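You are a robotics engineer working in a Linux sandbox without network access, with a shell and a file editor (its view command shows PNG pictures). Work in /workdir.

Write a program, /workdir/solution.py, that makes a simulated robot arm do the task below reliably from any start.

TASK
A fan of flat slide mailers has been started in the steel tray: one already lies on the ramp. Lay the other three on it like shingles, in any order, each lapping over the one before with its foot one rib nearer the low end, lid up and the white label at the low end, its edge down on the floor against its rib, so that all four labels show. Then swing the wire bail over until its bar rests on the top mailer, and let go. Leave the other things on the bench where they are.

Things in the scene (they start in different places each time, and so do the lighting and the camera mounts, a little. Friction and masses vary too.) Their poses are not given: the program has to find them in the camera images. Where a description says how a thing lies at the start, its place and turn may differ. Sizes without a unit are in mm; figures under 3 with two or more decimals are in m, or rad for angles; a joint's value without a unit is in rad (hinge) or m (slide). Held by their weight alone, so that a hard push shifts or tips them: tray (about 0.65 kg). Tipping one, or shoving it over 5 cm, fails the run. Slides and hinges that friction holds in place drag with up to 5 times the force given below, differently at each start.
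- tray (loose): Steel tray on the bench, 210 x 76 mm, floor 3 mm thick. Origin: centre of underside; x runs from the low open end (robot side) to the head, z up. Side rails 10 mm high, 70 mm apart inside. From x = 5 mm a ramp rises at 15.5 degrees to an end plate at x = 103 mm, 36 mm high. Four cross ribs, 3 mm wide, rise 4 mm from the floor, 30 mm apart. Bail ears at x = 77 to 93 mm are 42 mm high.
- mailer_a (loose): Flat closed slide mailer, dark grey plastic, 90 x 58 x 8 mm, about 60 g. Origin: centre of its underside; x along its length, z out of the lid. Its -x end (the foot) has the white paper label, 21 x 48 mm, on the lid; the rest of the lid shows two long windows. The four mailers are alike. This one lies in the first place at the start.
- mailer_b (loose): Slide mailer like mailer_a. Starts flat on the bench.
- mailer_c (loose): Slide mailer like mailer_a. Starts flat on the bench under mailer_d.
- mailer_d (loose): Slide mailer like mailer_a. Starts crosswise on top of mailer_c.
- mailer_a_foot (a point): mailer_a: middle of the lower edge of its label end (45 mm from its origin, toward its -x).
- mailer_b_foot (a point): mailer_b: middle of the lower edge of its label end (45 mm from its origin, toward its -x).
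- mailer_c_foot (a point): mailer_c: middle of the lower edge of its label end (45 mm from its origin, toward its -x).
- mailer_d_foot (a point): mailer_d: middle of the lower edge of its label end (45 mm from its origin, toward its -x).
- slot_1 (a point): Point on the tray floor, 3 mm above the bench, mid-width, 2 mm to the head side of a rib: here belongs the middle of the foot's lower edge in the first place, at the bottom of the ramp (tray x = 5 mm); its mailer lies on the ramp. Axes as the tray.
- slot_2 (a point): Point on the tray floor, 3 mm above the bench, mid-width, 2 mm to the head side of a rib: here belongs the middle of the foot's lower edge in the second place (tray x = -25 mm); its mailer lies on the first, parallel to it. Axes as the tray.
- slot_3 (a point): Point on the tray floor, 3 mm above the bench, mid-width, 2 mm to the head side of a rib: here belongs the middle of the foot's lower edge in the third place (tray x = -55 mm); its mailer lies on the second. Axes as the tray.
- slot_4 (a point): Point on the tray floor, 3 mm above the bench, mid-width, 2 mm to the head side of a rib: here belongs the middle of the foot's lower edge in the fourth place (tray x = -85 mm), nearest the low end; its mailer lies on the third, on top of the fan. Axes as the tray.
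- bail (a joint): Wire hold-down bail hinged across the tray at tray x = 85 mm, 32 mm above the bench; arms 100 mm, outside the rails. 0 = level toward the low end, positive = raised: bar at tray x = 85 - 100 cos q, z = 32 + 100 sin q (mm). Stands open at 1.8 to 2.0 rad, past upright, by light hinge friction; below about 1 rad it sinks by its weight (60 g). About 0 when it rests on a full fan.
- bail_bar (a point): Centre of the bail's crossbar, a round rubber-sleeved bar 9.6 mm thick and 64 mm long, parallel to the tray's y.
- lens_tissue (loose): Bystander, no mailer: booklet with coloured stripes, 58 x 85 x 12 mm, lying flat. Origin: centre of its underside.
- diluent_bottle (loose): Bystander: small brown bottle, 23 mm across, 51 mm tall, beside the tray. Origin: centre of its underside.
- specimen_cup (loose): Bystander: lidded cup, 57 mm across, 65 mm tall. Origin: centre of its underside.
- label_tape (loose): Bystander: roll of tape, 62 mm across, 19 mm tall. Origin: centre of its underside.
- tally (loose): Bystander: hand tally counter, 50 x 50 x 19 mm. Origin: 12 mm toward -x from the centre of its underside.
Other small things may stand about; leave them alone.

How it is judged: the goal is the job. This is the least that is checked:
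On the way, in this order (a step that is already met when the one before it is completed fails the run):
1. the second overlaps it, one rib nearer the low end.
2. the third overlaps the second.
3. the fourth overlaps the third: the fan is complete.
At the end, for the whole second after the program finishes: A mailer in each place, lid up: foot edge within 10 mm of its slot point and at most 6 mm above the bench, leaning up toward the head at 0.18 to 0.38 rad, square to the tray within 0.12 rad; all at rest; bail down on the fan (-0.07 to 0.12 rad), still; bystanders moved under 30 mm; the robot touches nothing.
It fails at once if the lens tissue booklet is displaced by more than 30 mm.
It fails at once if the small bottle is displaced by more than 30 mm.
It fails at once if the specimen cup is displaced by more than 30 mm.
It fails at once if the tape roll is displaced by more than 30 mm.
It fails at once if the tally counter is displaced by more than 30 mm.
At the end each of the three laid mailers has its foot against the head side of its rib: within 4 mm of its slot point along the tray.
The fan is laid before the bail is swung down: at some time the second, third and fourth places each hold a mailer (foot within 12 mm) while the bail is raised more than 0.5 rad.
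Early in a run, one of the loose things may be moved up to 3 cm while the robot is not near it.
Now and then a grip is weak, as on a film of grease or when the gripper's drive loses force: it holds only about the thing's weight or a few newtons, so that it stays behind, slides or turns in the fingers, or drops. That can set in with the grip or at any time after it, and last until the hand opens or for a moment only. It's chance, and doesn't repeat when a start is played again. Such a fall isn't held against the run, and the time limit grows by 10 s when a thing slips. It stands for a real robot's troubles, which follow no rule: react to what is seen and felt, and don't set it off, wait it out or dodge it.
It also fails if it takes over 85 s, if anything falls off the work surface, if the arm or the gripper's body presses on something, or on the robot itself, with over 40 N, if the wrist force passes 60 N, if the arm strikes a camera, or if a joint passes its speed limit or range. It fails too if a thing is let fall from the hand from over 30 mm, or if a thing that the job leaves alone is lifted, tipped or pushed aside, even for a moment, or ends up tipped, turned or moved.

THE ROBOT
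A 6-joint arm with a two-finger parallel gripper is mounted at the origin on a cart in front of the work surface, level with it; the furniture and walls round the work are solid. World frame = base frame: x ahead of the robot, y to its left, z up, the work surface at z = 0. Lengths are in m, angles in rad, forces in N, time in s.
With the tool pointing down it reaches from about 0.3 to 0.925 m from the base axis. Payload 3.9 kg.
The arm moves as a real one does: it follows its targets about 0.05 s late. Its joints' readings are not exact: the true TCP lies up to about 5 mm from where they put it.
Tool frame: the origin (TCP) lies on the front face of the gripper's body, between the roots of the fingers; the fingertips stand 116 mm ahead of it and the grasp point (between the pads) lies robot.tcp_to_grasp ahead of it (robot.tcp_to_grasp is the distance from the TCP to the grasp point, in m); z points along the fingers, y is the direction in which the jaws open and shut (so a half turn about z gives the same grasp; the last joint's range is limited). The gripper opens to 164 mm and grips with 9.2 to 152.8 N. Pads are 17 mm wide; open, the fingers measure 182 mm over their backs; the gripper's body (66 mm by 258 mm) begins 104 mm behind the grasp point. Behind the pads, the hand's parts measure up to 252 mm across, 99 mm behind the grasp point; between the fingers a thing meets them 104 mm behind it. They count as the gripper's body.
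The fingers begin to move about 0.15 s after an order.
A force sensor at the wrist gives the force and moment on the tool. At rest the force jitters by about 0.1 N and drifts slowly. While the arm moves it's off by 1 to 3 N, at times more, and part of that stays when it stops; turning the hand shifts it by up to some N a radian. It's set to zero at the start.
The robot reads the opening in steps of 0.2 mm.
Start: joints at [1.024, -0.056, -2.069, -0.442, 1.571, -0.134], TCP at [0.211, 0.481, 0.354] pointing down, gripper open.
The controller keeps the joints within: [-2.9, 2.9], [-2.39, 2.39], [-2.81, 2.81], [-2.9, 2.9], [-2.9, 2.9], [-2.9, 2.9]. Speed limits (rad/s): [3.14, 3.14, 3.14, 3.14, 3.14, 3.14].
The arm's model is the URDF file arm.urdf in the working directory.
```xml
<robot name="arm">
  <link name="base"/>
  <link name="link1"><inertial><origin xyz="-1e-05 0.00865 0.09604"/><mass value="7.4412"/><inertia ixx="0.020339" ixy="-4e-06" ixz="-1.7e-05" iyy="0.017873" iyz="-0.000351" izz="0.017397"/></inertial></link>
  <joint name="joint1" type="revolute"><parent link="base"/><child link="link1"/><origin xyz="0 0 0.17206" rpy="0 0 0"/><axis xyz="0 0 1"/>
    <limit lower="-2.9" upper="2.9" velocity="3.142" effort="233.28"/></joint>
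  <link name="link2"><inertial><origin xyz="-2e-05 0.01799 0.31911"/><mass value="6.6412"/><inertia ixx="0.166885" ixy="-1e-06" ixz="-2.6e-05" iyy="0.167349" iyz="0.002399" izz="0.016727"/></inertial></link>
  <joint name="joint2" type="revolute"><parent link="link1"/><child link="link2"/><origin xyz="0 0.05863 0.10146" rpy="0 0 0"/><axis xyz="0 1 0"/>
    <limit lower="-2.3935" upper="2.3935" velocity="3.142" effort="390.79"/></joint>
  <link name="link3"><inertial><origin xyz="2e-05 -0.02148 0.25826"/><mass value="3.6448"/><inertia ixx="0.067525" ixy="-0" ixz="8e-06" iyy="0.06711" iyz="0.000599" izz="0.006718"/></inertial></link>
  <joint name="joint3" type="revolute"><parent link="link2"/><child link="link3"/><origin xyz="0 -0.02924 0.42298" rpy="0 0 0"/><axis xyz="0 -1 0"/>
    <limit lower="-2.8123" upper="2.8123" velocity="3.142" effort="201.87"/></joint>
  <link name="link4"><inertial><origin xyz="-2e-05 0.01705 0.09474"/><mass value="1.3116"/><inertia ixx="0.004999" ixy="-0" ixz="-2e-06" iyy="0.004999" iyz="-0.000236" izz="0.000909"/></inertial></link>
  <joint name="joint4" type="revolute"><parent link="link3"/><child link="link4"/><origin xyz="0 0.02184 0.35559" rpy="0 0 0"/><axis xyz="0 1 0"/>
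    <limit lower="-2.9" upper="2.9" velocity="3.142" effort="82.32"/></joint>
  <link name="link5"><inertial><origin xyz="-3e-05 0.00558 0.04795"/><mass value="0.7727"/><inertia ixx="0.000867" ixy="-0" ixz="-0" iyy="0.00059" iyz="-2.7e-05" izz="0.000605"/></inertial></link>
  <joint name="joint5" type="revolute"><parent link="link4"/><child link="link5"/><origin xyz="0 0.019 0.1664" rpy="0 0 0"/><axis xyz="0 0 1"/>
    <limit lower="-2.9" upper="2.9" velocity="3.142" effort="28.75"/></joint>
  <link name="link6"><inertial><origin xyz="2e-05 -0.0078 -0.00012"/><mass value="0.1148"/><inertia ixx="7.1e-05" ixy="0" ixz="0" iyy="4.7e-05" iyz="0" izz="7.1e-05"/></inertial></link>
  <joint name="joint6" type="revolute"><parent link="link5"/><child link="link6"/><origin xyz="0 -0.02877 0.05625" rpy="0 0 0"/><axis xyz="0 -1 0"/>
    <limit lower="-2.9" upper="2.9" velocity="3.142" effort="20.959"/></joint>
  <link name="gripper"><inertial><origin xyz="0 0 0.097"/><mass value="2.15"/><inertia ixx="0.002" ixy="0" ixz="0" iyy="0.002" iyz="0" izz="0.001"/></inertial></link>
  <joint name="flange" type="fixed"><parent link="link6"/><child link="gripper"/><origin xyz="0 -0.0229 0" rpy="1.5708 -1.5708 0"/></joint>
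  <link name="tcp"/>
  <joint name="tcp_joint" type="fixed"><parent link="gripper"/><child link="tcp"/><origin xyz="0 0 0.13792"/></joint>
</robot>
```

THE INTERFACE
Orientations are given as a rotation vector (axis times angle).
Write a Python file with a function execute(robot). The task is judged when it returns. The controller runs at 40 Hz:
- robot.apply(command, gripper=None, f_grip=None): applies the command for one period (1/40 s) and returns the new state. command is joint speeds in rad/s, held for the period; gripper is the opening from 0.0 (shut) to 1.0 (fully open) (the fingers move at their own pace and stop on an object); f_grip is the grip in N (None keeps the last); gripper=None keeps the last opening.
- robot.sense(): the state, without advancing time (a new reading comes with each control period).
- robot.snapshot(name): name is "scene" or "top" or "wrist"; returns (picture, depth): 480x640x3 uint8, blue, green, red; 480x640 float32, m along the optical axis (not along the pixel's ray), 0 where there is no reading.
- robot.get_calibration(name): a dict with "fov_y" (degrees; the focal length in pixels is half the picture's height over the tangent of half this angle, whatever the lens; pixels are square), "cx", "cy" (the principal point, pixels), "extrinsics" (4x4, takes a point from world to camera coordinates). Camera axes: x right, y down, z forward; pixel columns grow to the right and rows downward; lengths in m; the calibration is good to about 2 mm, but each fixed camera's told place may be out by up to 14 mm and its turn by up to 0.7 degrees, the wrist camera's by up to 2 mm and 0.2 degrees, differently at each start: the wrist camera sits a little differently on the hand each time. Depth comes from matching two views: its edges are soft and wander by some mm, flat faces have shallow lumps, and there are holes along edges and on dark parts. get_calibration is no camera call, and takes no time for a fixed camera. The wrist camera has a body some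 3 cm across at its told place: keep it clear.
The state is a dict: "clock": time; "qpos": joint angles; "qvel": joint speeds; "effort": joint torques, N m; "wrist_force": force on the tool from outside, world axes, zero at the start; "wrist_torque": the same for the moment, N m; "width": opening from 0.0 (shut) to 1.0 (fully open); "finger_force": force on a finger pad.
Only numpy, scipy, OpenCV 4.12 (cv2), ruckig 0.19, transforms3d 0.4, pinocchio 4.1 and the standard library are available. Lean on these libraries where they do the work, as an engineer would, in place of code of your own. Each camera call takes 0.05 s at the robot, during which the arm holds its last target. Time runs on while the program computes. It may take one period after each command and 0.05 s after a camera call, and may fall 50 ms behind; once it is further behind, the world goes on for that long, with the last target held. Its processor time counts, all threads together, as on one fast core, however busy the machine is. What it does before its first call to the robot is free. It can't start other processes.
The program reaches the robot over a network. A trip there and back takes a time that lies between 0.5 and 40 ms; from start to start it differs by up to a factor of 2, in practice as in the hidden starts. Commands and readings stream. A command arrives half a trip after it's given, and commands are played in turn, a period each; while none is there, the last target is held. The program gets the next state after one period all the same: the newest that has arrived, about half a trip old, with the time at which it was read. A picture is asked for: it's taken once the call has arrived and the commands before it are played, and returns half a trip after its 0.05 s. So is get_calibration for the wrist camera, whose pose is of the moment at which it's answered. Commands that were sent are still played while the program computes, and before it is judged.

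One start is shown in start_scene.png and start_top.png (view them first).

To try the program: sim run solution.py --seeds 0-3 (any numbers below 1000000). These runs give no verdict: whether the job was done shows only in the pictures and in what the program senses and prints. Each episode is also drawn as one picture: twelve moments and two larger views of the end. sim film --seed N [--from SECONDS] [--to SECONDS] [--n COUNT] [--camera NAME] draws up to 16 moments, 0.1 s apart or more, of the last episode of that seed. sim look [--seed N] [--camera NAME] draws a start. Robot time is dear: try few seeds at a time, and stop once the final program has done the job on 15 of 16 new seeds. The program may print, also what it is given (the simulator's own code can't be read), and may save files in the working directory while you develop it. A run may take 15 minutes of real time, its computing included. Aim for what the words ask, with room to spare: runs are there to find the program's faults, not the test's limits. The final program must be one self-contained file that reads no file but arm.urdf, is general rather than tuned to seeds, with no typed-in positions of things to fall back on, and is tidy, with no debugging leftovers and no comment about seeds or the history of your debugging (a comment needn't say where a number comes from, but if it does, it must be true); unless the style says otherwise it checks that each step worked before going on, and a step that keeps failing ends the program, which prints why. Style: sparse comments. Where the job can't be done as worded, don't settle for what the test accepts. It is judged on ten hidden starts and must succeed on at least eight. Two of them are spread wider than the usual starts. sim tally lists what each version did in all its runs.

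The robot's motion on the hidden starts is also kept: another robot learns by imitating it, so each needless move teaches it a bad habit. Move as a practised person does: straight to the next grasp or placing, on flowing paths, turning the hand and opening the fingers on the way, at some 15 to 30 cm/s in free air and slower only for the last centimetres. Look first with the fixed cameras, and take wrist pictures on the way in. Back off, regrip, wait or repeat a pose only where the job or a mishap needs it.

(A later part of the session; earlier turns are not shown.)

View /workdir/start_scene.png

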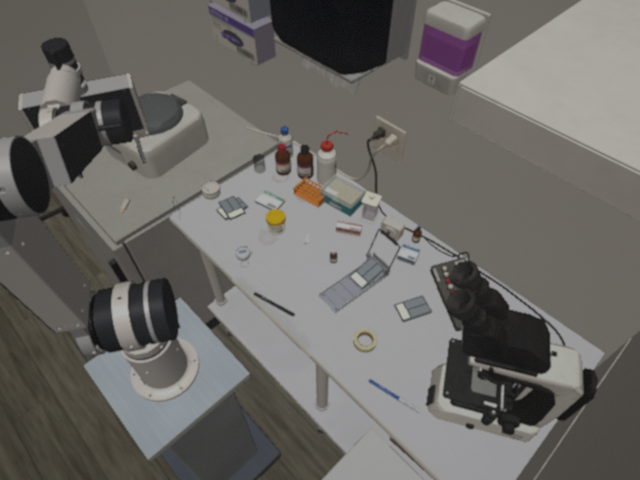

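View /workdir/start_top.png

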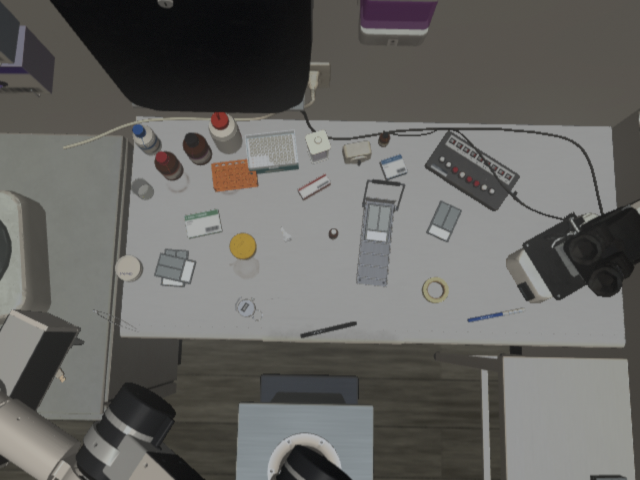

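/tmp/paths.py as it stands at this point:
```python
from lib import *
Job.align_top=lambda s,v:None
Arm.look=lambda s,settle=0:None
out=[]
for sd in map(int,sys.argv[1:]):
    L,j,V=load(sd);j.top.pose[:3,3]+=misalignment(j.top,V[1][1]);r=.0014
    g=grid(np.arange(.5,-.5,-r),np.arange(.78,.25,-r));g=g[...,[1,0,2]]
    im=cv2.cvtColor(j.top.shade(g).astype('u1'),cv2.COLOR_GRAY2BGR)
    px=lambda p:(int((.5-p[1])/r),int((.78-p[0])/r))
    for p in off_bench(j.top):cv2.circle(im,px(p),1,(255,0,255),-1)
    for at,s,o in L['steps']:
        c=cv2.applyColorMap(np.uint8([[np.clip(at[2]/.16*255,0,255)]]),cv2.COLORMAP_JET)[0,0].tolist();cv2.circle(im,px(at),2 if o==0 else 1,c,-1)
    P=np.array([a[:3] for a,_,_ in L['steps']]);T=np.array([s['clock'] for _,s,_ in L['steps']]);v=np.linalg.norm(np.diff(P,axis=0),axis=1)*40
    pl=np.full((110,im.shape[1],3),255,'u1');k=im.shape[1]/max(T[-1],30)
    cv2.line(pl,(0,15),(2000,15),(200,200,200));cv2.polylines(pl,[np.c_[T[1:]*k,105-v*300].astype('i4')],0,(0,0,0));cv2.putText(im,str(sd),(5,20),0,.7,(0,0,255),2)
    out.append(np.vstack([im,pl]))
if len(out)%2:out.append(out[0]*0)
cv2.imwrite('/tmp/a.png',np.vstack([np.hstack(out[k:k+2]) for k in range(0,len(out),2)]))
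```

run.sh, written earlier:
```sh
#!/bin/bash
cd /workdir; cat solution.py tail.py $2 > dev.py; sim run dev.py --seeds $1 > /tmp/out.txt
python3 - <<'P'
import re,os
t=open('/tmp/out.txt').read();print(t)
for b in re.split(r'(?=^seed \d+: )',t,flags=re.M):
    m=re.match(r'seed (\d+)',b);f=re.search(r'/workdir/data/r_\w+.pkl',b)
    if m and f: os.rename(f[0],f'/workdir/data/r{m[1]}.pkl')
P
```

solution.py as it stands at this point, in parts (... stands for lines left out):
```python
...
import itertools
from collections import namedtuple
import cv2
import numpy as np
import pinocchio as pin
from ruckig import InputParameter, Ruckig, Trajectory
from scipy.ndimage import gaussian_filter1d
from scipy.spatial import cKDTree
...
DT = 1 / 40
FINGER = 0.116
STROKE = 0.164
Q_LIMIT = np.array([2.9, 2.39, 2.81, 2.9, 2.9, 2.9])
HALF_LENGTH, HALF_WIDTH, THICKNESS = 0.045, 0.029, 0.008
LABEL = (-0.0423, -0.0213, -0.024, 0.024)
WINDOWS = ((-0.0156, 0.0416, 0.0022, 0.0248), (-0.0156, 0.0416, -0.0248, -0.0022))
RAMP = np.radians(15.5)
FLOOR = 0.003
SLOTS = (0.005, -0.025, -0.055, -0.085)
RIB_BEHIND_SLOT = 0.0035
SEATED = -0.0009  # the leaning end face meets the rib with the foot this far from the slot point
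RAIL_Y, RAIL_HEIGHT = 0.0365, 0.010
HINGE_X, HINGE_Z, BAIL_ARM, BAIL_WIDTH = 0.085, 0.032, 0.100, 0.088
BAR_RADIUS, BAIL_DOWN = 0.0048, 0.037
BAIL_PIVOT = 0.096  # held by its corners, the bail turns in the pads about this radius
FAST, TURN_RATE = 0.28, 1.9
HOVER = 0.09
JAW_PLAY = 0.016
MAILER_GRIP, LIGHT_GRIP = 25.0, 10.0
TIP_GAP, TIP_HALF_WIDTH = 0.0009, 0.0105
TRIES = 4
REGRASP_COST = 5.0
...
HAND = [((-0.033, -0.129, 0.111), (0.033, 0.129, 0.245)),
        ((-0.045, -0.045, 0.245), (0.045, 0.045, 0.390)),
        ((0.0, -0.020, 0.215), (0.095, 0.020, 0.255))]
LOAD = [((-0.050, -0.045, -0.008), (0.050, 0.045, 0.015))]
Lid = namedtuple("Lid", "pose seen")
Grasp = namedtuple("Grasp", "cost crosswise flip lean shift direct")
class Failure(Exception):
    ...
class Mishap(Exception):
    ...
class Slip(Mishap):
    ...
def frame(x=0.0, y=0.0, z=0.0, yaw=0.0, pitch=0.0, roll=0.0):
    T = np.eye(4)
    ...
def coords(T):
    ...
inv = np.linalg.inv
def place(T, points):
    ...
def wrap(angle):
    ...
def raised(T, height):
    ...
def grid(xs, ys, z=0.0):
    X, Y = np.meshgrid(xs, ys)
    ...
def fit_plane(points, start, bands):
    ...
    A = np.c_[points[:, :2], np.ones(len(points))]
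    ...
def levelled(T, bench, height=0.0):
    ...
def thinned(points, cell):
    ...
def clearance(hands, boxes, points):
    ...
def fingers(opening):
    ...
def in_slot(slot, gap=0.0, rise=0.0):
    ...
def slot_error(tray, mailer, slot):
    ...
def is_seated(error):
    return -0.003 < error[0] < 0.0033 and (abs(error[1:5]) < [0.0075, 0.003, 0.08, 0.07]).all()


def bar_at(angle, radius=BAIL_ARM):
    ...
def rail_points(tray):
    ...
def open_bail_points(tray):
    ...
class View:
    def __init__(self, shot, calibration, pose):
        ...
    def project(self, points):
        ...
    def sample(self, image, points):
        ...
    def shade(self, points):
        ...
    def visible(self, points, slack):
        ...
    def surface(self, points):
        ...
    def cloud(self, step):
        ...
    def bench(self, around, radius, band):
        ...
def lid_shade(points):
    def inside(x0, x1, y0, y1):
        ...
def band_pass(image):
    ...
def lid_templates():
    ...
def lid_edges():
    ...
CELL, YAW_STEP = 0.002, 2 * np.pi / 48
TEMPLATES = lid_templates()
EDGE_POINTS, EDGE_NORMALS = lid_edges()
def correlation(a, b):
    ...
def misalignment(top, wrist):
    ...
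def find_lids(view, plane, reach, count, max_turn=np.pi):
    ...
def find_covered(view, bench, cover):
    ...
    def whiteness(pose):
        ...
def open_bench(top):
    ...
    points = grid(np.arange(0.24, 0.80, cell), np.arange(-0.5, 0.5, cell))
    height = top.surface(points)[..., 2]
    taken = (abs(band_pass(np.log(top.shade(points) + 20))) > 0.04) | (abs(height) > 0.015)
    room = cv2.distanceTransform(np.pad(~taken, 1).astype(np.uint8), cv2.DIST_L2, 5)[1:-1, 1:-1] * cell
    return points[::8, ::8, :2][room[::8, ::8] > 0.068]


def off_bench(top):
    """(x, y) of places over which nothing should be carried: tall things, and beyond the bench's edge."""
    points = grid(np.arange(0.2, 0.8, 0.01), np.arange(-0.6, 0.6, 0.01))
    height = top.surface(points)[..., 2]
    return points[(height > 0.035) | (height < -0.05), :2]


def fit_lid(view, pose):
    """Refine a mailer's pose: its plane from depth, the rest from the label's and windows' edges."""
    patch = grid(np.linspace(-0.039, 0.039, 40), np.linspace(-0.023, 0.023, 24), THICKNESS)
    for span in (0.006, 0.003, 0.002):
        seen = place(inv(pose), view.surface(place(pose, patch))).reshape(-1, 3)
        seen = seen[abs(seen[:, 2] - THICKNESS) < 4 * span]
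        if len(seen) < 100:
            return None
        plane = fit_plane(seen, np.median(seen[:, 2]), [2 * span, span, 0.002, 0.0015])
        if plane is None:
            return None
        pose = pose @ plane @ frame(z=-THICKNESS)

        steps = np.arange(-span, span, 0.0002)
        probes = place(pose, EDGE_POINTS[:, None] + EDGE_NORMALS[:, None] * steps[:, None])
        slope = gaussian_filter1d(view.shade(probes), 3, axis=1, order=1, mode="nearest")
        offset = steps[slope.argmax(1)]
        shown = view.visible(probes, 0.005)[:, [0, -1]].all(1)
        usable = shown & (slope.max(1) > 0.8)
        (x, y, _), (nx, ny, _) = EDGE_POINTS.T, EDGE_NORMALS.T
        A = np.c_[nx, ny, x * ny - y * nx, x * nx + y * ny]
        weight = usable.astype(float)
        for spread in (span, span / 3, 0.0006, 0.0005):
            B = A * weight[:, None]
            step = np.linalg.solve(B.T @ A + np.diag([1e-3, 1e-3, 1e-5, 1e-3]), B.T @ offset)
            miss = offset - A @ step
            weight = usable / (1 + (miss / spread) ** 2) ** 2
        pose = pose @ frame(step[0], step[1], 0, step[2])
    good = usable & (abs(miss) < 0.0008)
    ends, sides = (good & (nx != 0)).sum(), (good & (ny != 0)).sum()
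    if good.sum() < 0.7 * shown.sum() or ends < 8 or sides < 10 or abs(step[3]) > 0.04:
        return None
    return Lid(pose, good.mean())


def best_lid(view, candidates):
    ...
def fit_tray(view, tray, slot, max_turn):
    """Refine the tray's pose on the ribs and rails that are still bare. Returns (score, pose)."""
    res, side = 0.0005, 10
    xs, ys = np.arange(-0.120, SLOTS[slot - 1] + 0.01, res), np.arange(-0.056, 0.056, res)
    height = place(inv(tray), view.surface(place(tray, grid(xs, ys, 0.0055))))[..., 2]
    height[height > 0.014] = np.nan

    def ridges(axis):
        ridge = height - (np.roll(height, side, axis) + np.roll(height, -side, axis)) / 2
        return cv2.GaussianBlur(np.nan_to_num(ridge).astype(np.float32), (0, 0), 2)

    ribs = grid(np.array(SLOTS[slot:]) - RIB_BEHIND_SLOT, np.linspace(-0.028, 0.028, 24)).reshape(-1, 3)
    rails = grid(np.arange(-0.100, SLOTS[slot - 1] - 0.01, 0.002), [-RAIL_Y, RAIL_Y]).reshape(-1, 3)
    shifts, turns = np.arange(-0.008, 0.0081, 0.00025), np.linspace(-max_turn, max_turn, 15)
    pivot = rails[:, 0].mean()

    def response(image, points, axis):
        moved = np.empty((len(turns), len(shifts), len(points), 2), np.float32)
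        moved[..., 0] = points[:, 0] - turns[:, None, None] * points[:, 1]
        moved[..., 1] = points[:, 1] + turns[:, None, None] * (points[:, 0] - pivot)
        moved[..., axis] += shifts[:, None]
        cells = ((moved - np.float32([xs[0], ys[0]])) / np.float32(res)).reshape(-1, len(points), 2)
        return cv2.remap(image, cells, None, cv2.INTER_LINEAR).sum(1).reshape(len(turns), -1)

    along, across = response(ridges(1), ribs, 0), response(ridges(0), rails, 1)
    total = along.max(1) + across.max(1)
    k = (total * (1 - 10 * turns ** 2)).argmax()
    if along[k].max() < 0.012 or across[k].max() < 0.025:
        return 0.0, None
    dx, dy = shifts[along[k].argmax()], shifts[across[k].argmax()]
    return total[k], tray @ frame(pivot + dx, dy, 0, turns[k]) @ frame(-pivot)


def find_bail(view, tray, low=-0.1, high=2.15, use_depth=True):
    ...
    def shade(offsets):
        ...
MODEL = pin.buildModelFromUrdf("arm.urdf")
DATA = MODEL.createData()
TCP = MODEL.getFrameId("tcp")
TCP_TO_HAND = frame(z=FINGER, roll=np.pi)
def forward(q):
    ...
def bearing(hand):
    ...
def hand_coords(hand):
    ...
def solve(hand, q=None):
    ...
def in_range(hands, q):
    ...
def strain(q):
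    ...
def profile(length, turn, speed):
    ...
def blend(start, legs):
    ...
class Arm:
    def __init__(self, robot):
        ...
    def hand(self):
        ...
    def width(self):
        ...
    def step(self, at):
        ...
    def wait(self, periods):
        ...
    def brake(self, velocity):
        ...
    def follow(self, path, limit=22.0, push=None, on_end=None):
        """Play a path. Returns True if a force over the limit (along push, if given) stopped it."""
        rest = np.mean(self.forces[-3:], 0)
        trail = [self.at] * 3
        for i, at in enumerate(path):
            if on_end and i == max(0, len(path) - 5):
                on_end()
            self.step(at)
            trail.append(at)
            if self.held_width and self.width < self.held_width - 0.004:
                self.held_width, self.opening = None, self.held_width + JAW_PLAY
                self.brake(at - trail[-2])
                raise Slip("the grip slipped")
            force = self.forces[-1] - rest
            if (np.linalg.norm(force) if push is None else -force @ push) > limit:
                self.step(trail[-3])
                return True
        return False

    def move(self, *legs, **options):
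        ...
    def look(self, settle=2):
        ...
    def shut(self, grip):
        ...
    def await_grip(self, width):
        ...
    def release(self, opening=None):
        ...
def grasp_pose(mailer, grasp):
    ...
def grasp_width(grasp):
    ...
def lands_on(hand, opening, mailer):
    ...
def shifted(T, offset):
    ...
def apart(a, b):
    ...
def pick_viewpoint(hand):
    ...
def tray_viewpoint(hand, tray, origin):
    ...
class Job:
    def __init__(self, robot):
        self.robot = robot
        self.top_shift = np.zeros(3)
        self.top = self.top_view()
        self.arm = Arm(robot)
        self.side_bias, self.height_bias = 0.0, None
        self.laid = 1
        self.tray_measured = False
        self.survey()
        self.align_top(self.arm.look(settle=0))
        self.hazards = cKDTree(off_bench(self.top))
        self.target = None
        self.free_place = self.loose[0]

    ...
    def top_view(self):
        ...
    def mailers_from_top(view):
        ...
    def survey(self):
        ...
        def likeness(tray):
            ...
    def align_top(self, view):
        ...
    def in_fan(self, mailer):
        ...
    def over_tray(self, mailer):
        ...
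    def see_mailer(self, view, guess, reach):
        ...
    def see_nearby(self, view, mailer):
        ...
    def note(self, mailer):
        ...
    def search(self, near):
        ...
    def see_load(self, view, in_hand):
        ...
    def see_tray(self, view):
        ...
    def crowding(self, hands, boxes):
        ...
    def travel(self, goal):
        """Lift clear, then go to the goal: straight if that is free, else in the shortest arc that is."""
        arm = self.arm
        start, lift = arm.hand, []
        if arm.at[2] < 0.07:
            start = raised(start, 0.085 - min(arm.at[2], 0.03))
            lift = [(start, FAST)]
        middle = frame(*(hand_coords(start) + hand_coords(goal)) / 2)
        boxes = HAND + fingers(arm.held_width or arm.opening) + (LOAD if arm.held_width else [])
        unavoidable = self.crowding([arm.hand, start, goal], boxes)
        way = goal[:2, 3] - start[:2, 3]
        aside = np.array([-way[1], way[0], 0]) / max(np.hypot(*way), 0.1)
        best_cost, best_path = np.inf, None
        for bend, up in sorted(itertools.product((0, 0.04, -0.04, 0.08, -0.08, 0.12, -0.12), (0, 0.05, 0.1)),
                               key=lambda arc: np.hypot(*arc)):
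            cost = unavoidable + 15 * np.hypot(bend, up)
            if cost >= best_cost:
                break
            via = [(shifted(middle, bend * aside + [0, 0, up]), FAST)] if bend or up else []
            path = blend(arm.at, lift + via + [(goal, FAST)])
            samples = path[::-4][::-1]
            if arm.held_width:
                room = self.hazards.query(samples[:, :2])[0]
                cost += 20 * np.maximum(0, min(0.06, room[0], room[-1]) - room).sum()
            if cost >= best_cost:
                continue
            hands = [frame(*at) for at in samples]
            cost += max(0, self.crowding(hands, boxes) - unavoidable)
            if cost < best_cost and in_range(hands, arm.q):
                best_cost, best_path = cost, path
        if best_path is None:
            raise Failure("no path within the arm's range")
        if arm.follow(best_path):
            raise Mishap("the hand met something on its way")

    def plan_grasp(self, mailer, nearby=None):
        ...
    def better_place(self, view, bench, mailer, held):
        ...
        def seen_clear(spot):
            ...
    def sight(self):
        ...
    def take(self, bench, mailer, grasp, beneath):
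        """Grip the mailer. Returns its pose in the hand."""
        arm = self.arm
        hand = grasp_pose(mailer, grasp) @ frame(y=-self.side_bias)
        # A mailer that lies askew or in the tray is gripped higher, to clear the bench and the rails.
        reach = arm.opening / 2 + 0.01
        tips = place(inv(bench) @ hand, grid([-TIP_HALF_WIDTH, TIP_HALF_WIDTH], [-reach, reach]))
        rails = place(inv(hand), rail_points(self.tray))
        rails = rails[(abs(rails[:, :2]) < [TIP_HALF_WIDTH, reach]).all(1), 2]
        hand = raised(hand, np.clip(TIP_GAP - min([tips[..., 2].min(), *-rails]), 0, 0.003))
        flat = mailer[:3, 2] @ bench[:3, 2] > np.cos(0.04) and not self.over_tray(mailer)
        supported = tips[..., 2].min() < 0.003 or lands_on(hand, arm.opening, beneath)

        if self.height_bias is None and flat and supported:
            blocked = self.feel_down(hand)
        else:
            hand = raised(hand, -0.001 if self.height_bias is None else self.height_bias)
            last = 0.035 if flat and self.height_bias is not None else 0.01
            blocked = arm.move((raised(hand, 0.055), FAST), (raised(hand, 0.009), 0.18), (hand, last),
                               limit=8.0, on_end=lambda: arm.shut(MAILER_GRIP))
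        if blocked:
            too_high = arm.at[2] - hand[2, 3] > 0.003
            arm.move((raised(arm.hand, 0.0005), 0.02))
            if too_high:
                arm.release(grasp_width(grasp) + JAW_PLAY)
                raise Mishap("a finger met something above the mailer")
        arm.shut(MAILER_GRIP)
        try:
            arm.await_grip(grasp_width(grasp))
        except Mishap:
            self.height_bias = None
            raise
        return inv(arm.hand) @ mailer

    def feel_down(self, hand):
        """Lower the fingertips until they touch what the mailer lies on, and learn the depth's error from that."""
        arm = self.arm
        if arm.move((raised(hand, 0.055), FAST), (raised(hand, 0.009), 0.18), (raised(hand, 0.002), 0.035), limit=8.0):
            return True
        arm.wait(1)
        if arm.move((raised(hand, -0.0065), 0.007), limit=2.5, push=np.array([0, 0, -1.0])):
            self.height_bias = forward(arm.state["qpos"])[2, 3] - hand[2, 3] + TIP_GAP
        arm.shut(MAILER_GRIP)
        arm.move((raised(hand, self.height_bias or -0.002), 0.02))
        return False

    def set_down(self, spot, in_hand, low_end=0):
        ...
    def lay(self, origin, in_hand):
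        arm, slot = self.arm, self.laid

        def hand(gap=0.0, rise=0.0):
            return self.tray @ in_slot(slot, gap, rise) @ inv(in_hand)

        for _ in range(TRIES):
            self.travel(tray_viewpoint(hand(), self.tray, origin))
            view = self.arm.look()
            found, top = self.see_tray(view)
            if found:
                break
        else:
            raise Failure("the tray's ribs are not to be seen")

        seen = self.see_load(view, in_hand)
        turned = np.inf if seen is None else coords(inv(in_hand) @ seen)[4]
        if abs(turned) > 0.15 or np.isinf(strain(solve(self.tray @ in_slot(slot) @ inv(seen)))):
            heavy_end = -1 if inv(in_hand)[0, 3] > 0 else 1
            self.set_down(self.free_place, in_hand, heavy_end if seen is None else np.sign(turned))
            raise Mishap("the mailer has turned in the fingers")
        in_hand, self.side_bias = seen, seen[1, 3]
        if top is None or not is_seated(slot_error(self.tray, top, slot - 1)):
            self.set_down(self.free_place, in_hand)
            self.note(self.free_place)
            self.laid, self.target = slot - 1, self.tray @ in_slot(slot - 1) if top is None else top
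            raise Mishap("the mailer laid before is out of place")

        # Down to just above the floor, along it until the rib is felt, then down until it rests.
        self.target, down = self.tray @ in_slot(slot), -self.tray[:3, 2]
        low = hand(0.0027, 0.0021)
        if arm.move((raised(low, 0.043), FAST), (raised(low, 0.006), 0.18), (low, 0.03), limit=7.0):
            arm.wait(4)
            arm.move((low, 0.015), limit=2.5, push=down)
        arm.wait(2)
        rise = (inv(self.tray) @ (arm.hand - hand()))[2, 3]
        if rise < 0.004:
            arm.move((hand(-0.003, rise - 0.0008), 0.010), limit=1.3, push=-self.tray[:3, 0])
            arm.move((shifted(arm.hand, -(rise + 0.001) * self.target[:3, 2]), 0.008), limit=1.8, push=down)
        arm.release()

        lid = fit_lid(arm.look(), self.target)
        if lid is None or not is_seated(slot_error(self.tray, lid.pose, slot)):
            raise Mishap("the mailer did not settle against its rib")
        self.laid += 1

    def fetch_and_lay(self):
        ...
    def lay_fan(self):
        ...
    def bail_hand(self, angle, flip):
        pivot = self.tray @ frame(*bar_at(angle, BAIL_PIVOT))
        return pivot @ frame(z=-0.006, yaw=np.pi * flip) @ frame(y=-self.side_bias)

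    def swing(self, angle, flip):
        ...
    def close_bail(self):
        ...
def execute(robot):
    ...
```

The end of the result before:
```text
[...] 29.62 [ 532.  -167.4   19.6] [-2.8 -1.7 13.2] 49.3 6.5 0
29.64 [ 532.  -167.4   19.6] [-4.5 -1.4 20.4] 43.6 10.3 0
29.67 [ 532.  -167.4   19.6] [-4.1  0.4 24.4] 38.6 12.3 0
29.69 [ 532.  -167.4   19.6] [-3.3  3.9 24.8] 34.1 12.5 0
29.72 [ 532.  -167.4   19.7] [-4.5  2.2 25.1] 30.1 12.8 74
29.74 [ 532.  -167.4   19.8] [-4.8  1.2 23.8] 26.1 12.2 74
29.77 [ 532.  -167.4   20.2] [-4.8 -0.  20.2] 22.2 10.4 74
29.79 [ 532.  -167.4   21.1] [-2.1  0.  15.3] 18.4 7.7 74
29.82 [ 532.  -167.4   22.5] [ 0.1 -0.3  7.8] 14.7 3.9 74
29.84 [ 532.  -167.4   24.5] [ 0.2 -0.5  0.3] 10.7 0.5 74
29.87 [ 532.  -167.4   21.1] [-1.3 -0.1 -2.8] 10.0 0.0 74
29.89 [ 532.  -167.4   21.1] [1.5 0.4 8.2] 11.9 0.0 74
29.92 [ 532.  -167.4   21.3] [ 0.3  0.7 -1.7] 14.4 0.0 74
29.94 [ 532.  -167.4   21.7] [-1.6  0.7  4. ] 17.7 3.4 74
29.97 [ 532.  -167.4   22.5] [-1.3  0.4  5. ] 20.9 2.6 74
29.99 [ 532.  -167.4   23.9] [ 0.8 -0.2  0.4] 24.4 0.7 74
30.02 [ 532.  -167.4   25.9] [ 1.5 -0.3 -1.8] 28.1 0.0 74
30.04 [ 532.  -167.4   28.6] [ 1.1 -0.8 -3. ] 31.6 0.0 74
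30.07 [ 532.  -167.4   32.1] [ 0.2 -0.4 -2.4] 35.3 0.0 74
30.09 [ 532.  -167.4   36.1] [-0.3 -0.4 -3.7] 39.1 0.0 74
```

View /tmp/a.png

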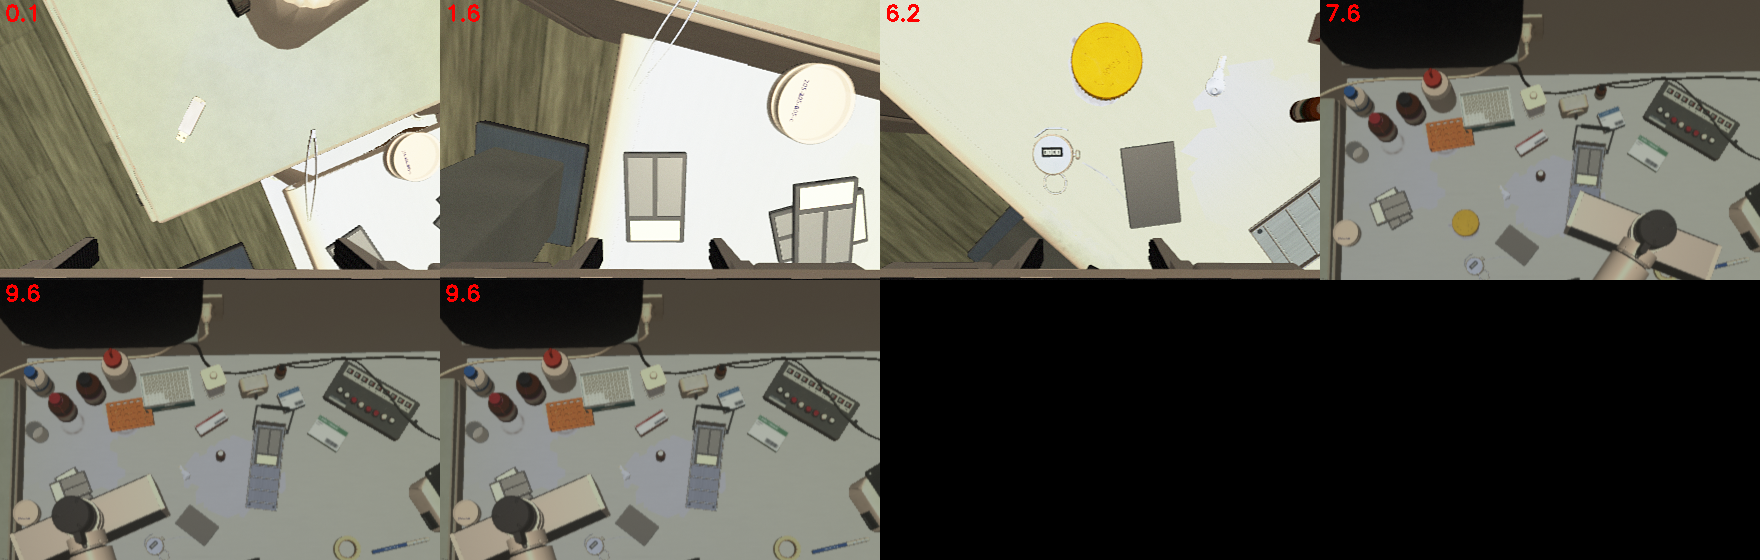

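```bash
cd /workdir; python3 - <<'E'
s=open('solution.py').read()
def R(a,b):
    global s
    assert a in s,a
    s=s.replace(a,b)
def B(a,b,c):
    global s
    i=s.index(a);j=s.index(b,i);s=s[:i]+c+s[j:]
B("def off_bench","def fit_lid(",'''def hazards(top):
    """(x, y) of places over which nothing should be carried: other things, and beyond the bench's edge."""
    points = grid(np.arange(0.2, 0.8, 0.01), np.arange(-0.6, 0.6, 0.01))
    height = cv2.medianBlur(np.nan_to_num(top.surface(points)[..., 2]).astype(np.float32), 3)
    return points[(height > 0.01) | (height < -0.05), :2]


''')
R("off_bench(self.top)","hazards(self.top)")
R('''                room = self.hazards.query(samples[:, :2])[0]
                cost += 20 * np.maximum(0, min(0.06, room[0], room[-1]) - room).sum()
''','''                track = samples[:, :2]
                under_way = (np.linalg.norm(track[:, None] - track[[0, -1]], axis=2) > 0.07).all(1)
                cost += 15 * np.maximum(0, 0.055 - self.hazards.query(track)[0])[under_way].sum()
''')
R('''        for bend, up in sorted(itertools.product((0, 0.04, -0.04, 0.08, -0.08, 0.12, -0.12), (0, 0.05, 0.1)),
                               key=lambda arc: np.hypot(*arc)):
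            cost = unavoidable + 15 * np.hypot(bend, up)
''','''        arcs = itertools.product((0, 0.04, -0.04, 0.08, -0.08, 0.12, -0.12), (0, 0.025, 0.06, 0.1))
        for cost, bend, up in sorted((15 * abs(bend) + 30 * up, bend, up) for bend, up in arcs):
''')
R("if (np.linalg.norm(force) if push is None else -force @ push) > limit:",
  "if pressure > limit:")
R("            force = self.forces[-1] - rest\n","""            force = self.forces[-1]
            if push is None:
                pressure = np.linalg.norm(force - rest) * (force @ force > rest @ rest)
            else:
                pressure = (rest - force) @ push
""")
B("        if self.height_bias is None and flat and supported:","        arm.shut(MAILER_GRIP)\n        try:",'''        known = self.height_bias is not None
        if flat and supported and not known:
            blocked = self.feel_down(hand)
        else:
            low = raised(hand, self.height_bias if known else -0.003)
            blocked = arm.move(*self.descent(raised(low, 0.009)), (low, 0.035 if flat and known else 0.01),
                               limit=8.0, on_end=lambda: arm.shut(MAILER_GRIP))
        if blocked:
            too_high = arm.at[2] - hand[2, 3] - (self.height_bias or 0) > 0.003
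            arm.move((raised(arm.hand, 0.0005), 0.02))
            if too_high:
                arm.release(grasp_width(grasp) + JAW_PLAY)
                raise Mishap("a finger met something above the mailer")
''')
R('''    def take(''','''    def descent(self, goal):
        """Legs that first bring the hand over the goal, and lower it meanwhile and after."""
        above = raised(goal, max(0, self.arm.at[2] - goal[2, 3] - 0.012))
        return (above, FAST), (goal, FAST)

    def take(''')
R("arm.move((raised(hand, 0.055), FAST), (raised(hand, 0.009), 0.18), (raised(hand, 0.002), 0.035), limit=8.0)","arm.move(*self.descent(raised(hand, 0.009)), (raised(hand, 0.0015), 0.035), limit=8.0)")
R("(raised(hand, -0.0065), 0.007)","(raised(hand, -0.0075), 0.009)")
R("-0.003 < error[0] < 0.0033 and (abs(error[1:5]) < [0.0075, 0.003,","-0.0045 < error[0] < 0.0033 and (abs(error[1:5]) < [0.0075, 0.0026,")
R("grid(xs, ys, 0.0055)","grid(xs, ys, 0.007)")
R('''        if lid is None or not is_seated(slot_error(self.tray, lid.pose, slot)):
            raise Mishap("the mailer did not settle against its rib")
''','''        error = lid and slot_error(self.tray, lid.pose, slot)
        if lid is None or not is_seated(error):
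            raise Mishap("the mailer did not settle against its rib")
        self.tray = self.tray @ frame(min(0, error[0]))  # the push on the rib may have nudged the tray
''')
R("return pivot @ frame(z=-0.006, yaw","return pivot @ frame(z=-0.005 + (self.height_bias or 0), yaw")
open('solution.py','w').write(s)
E
sed -i 's/off_bench/hazards/' /tmp/paths.py; ./run.sh 20-27 | grep -v -E ' (load|grip|beneath|fan|bail) |/workdir'; python3 /tmp/paths.py 20 21 22 23 24 25 26 27
```

View /tmp/a.png

```text
seed 20: ran (34.85 s, 1.22 s of it while the program computed)
  peaks (forces smoothed over 0.04 s; joint_speed as a share of its limit): {'wrist_N': 7.02, 'joint_speed': 0.52}
  printed:
      1.8 sight [ 0.3577  0.3016 -0.0009 -0.316   0.0044 -0.0048] h 0.2 [0.39 0.   0.   0.17 0.   1.  ] shift [ 0.002 -0.004]
      4.1 felt False -1.67
      6.8 tray True [ 0.4868 -0.2125 -0.0018 -0.0625  0.0106  0.0023] [0.999, -1.5, 0.043, 0.0, 0.0, 0.001]
      8.8   guard False limit 1.3 left mm [0. 0. 0.] dF [0.8 0.2 0.7]
      9.3   guard False limit 1.8 left mm [0. 0. 0.] dF [0.1 0.2 1.5]
      9.6 laid [-0.133, -0.169, 0.209, -0.004, 0.002, -0.001]
     12.1 sight [ 0.5705  0.2497  0.0059 -2.7143 -0.0077  0.0013] h 8.1 [1.15 0.   1.   0.17 0.   1.  ] shift [ 0.002 -0.004]
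     16.6 tray True [ 0.487  -0.215  -0.0015 -0.0629  0.0088 -0.0018] [0.301, 1.068, 0.041, -0.004, 0.0, -0.002]
     19.0 laid [0.396, -0.375, -0.283, -0.003, 0.002, 0.003]
     21.6 sight [ 0.5691  0.2471 -0.0015  2.62   -0.0033  0.0064] h 0.03 [0.84 0.   1.   0.17 0.   1.  ] shift [ 0.002 -0.004]
     25.5 tray True [ 0.4867 -0.215  -0.0017 -0.0659  0.008  -0.0021] [0.597, -0.846, -0.023, 0.002, 0.001, 0.001]
     27.9 laid [0.295, -0.55, -0.304, -0.003, 0.001, 0.003]
seed 21: ran (31.27 s, 1.02 s of it while the program computed)
  peaks (forces smoothed over 0.04 s; joint_speed as a share of its limit): {'wrist_N': 8.78, 'joint_speed': 0.57}
  printed:
      4.1 sight [ 0.4441 -0.402  -0.0013  0.9883 -0.0006  0.0085] h 0.18 [0.49 0.   0.   0.17 0.   1.  ] shift [-0.002 -0.002]
      6.4 felt False -1.48
      8.2 tray True [ 0.5155 -0.1808 -0.0017 -0.2565  0.0082 -0.0008] [-0.511, -0.0, -0.087, 0.0, 0.001, -0.003]
     10.6 laid [0.316, 0.32, -0.114, -0.001, -0.001, -0.005]
     12.0 sight [ 0.5792 -0.3363  0.0068  0.5431  0.0049  0.0053] h 8.12 [0.4  0.   0.   0.05 0.   1.  ] shift [-0.002 -0.002]
     15.0 tray True [ 0.5156 -0.1804 -0.0023 -0.2535  0.0082 -0.0011] [-0.126, 0.391, 0.044, -0.004, 0.001, -0.006]
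     17.6 laid [-2.424, -0.523, -0.023, -0.001, -0.002, -0.006]
     19.1 sight [ 0.5785 -0.3349 -0.0005 -0.8254  0.0057 -0.0034] h 0.24 [0.53 0.   0.   0.3  0.   1.  ] shift [-0.002 -0.002]
     22.1 tray True [ 0.5119 -0.1789 -0.0017 -0.2539  0.0076  0.0001] [0.064, -0.012, -0.016, -0.002, 0.001, -0.006]
     24.4 laid [1.192, 0.094, 0.133, -0.0, 0.002, -0.007]
seed 22: ran (31.64 s, 0.98 s of it while the program computed)
  peaks (forces smoothed over 0.04 s; joint_speed as a share of its limit): {'wrist_N': 8.81, 'joint_speed': 0.53}
  printed:
      2.7 sight [ 0.5716  0.1735  0.0046  2.4438 -0.0049  0.0089] h 8.04 [0.58 0.   0.   0.17 0.   1.  ] shift [0.008 0.006]
      4.7 felt False 0.3
      7.0 tray True [ 0.5178 -0.1118 -0.004   0.0075  0.0065 -0.0016] [-0.267, -0.15, 0.054, -0.011, 0.002, 0.006]
      9.6 laid [-1.988, -0.806, 0.303, -0.002, 0.005, 0.002]
     11.3 sight [ 0.5847 -0.3629 -0.0037 -1.2552  0.0028 -0.007 ] h 0.12 [0.42 0.   0.   0.05 0.   1.  ] shift [0.008 0.006]
     14.5 tray True [ 0.5158 -0.1101 -0.0045  0.0105  0.0062  0.0016] [0.204, -1.249, 0.043, -0.004, 0.001, -0.005]
     16.9 laid [-0.541, -0.273, 0.254, -0.003, 0.006, -0.007]
     18.8 sight [ 0.5685  0.1678 -0.003   1.2118  0.0047  0.0068] h 0.05 [ 0.88  0.    0.    0.17 -0.01  1.  ] shift [0.008 0.006]
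     22.1 tray True [ 0.5162 -0.1106 -0.0044  0.0101  0.0062 -0.001 ] [-0.486, 0.254, 0.017, -0.002, 0.001, -0.003]
     24.7 laid [-1.956, -0.324, 0.052, -0.002, -0.0, 0.002]
seed 23: ran (32.02 s, 0.87 s of it while the program computed)
  peaks (forces smoothed over 0.04 s; joint_speed as a share of its limit): {'wrist_N': 13.84, 'joint_speed': 0.67}
  printed:
      3.5 sight [ 0.3635 -0.2461 -0.002   1.2631 -0.0007  0.0104] h 0.13 [0.72 0.   0.   0.05 0.   1.  ] shift [0.002 0.006]
      5.6 felt False -0.65
      7.4 tray True [ 0.5257 -0.1292 -0.0035 -0.2494  0.01   -0.0016] [1.015, -1.5, 0.088, 0.0, -0.001, 0.002]
      9.6 laid [0.01, 0.131, 1.076, -0.001, 0.004, -0.002]
     11.2 sight [ 0.6067 -0.275   0.0064 -1.6171  0.0038 -0.0088] h 8.3 [0.37 0.   0.   0.17 0.   1.  ] shift [0.002 0.006]
     14.5 tray True [ 0.5245 -0.1296 -0.0031 -0.2524  0.0102 -0.0008] [0.791, 2.031, 0.158, -0.0, 0.001, -0.001]
     16.8 laid [1.084, 0.266, 0.879, 0.0, 0.003, -0.003]
     19.1 sight [ 0.614  -0.2793 -0.0025 -2.9754 -0.0064 -0.0036] h 0.11 [1.61 0.   0.   0.3  0.01 1.  ] shift [0.002 0.006]
     22.9 tray True [ 0.5245 -0.1297 -0.0028 -0.2528  0.0103 -0.0001] [0.378, 1.541, 0.401, -0.0, 0.004, -0.002]
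     25.1 laid [0.325, 0.725, 1.322, 0.0, 0.01, -0.005]
seed 24: ran (35.81 s, 1.12 s of it while the program computed)
  peaks (forces smoothed over 0.04 s; joint_speed as a share of its limit): {'wrist_N': 8.71, 'joint_speed': 0.52}
  printed:
      2.2 sight [0.5045 0.2438 0.0056 1.8362 0.0024 0.01  ] h 8.18 [0.34 0.   0.   0.17 0.   1.  ] shift [ 0.008 -0.014]
      4.4 felt False -0.31
      6.7 tray True [ 0.5314 -0.1743 -0.0029 -0.069   0.0073  0.0009] [0.493, -0.0, 0.02, -0.0, 0.001, -0.001]
      9.2 laid [-0.89, -0.331, 0.331, -0.002, 0.006, -0.004]
     10.8 sight [ 0.4454 -0.3282 -0.0023 -1.4494  0.0023 -0.0046] h 0.33 [0.45 0.   0.   0.05 0.   1.  ] shift [ 0.008 -0.014]
     15.3 sight [ 0.467  -0.2947 -0.0023 -0.7235  0.0062 -0.0008] h 0.23 [0.15 0.   0.   0.17 0.   1.  ] shift [ 0.008 -0.014]
     18.1 tray True [ 0.5291 -0.1732 -0.0027 -0.0698  0.0071  0.0041] [0.744, 0.172, 0.036, -0.001, 0.003, 0.001]
     20.6 laid [1.384, -0.234, -0.172, 0.0, 0.002, -0.002]
     22.9 sight [ 0.4992  0.2484 -0.0022  0.6656  0.006   0.0025] h 0.22 [0.06 0.   0.   0.17 0.   1.  ] shift [ 0.008 -0.014]
     26.6 tray True [ 0.5306 -0.1738 -0.0033 -0.0694  0.0076  0.0021] [0.148, 0.638, 0.029, -0.002, 0.001, -0.007]
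     29.1 laid [-0.825, -0.055, 0.207, 0.001, 0.004, -0.004]
seed 25: ran (39.93 s, 1.52 s of it while the program computed)
  peaks (forces smoothed over 0.04 s; joint_speed as a share of its limit): {'wrist_N': 7.81, 'joint_speed': 0.67}
  printed:
      2.5 sight [0.5799 0.251  0.0071 0.8771 0.0038 0.0039] h 8.09 [ 3.75  0.    0.    0.05 -0.01  1.  ] shift [ 0.    -0.008]
      5.0 felt False -1.46
      7.3 tray True [ 0.4616 -0.19   -0.0022 -0.1419  0.0069  0.0012] [0.748, 0.411, -0.092, 0.011, 0.0, -0.002]
      9.7 laid [-0.282, 0.004, -0.065, -0.0, 0.001, 0.008]
     11.2 sight [ 0.4088 -0.3414 -0.0019  2.9674 -0.0066 -0.0058] h 0.1 [1.37 0.   1.   0.17 0.   1.  ] shift [ 0.    -0.008]
     15.4 tray True [ 0.4597 -0.1943 -0.0017 -0.1419  0.0135 -0.0005] [0.498, 1.244, 0.047, 0.0, -0.001, 0.005]
     17.7 laid [0.924, -0.354, -0.274, 0.001, -0.0, -0.005]
     20.4 sight [ 0.584   0.2565 -0.0007 -0.2632  0.0013 -0.0084] h -0.01 [4.6  1.   1.   0.05 0.   0.  ] shift [ 0.    -0.008]
     20.4 spot [ 0.549   0.2565 -0.0006  0.7368  0.0078 -0.0034]
     26.8 sight [0.5456 0.2567 0.0001 0.7334 0.0051 0.0034] h 0.14 [0.89 0.   0.   0.3  0.   1.  ] shift [ 0.    -0.008]
     30.6 tray True [ 0.4604 -0.1893 -0.0016 -0.1415  0.0063  0.0034] [-0.18, -1.007, -0.015, 0.001, 0.001, 0.004]
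     33.1 laid [-0.506, -0.505, 0.32, 0.003, 0.002, 0.006]
seed 26: ran (31.89 s, 0.92 s of it while the program computed)
  peaks (forces smoothed over 0.04 s; joint_speed as a share of its limit): {'wrist_N': 9.04, 'joint_speed': 0.49}
  printed:
      2.1 sight [ 0.4609  0.2758  0.0082  0.309   0.0073 -0.0017] h 7.99 [0.17 0.   0.   0.17 0.   1.  ] shift [0.004 0.002]
      4.3 felt False -2.59
      6.7 tray True [ 0.5393 -0.1341 -0.0014  0.0027  0.0097  0.0019] [-0.031, 0.728, 0.121, 0.017, 0.002, 0.005]
      9.2 laid [-0.397, -0.172, 0.315, 0.002, 0.006, 0.006]
     10.8 sight [ 0.4616 -0.3086 -0.0006 -0.9104  0.0095 -0.0014] h 0.0 [0.2  0.   0.   0.17 0.   1.  ] shift [0.004 0.002]
     13.8 tray True [ 0.5384 -0.1339 -0.0012  0.0057  0.0091  0.0046] [-0.349, 0.621, 0.041, -0.001, 0.003, 0.006]
     16.5 laid [0.073, -0.381, -0.411, 0.0, 0.004, 0.001]
     18.8 sight [ 0.4627  0.2823 -0.0003 -0.7424  0.0015 -0.0061] h 0.08 [0.47 0.   0.   0.17 0.   1.  ] shift [0.004 0.002]
     22.4 tray True [ 0.5384 -0.1344 -0.0019  0.0061  0.0097  0.002 ] [0.105, 0.388, 0.183, -0.001, 0.004, 0.003]
     24.9 laid [-0.538, -0.482, 0.05, 0.0, 0.005, 0.003]
seed 27: ran (32.18 s, 0.86 s of it while the program computed)
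  peaks (forces smoothed over 0.04 s; joint_speed as a share of its limit): {'wrist_N': 9.12, 'joint_speed': 0.64}
  printed:
      2.7 sight [ 0.4632  0.264  -0.0025 -2.3962 -0.0119  0.    ] h -0.02 [0.98 0.   0.   0.17 0.   1.  ] shift [-0.002 -0.018]
      4.9 felt False -0.95
      7.5 tray True [ 0.4944 -0.2314 -0.0021 -0.1511  0.0077 -0.0021] [0.496, -2.0, -0.002, 0.0, 0.0, -0.002]
     10.0 laid [-0.94, -0.743, -0.371, 0.001, 0.004, -0.002]
     11.5 sight [ 0.407  -0.3665  0.0055  2.0092 -0.0056  0.0086] h 8.04 [1.05 0.   1.   0.17 0.   1.  ] shift [-0.002 -0.018]
     15.2 tray True [ 0.4917 -0.2292 -0.002  -0.1541  0.0092  0.0038] [0.369, 0.333, -0.044, 0.003, 0.003, -0.002]
     17.6 laid [1.462, 0.124, -0.611, -0.001, 0.004, -0.0]
     19.2 sight [ 0.4143 -0.3629 -0.0019  1.0969  0.0032  0.0116] h 0.11 [0.75 0.   1.   0.17 0.   1.  ] shift [-0.002 -0.018]
     22.4 tray True [ 0.4917 -0.2297 -0.0024 -0.1541  0.0103  0.0044] [-0.065, 1.398, -0.009, -0.002, 0.004, -0.002]
     24.4   guard False limit 1.3 left mm [0. 0. 0.] dF [ 0.7 -0.  -0.1]
     24.9   guard False limit 1.8 left mm [0. 0. 0.] dF [-0.4 -0.4  1.7]
     25.2 laid [1.565, -0.105, -0.673, -0.001, -0.001, 0.002]
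     30.8 WEAK 158 [4.7167, 21.275, 21.65, 22.025, 22.4, 22.8333, 23.2083, 23.5833, 23.9583, 24.3333, 24.7083]
8 run
```

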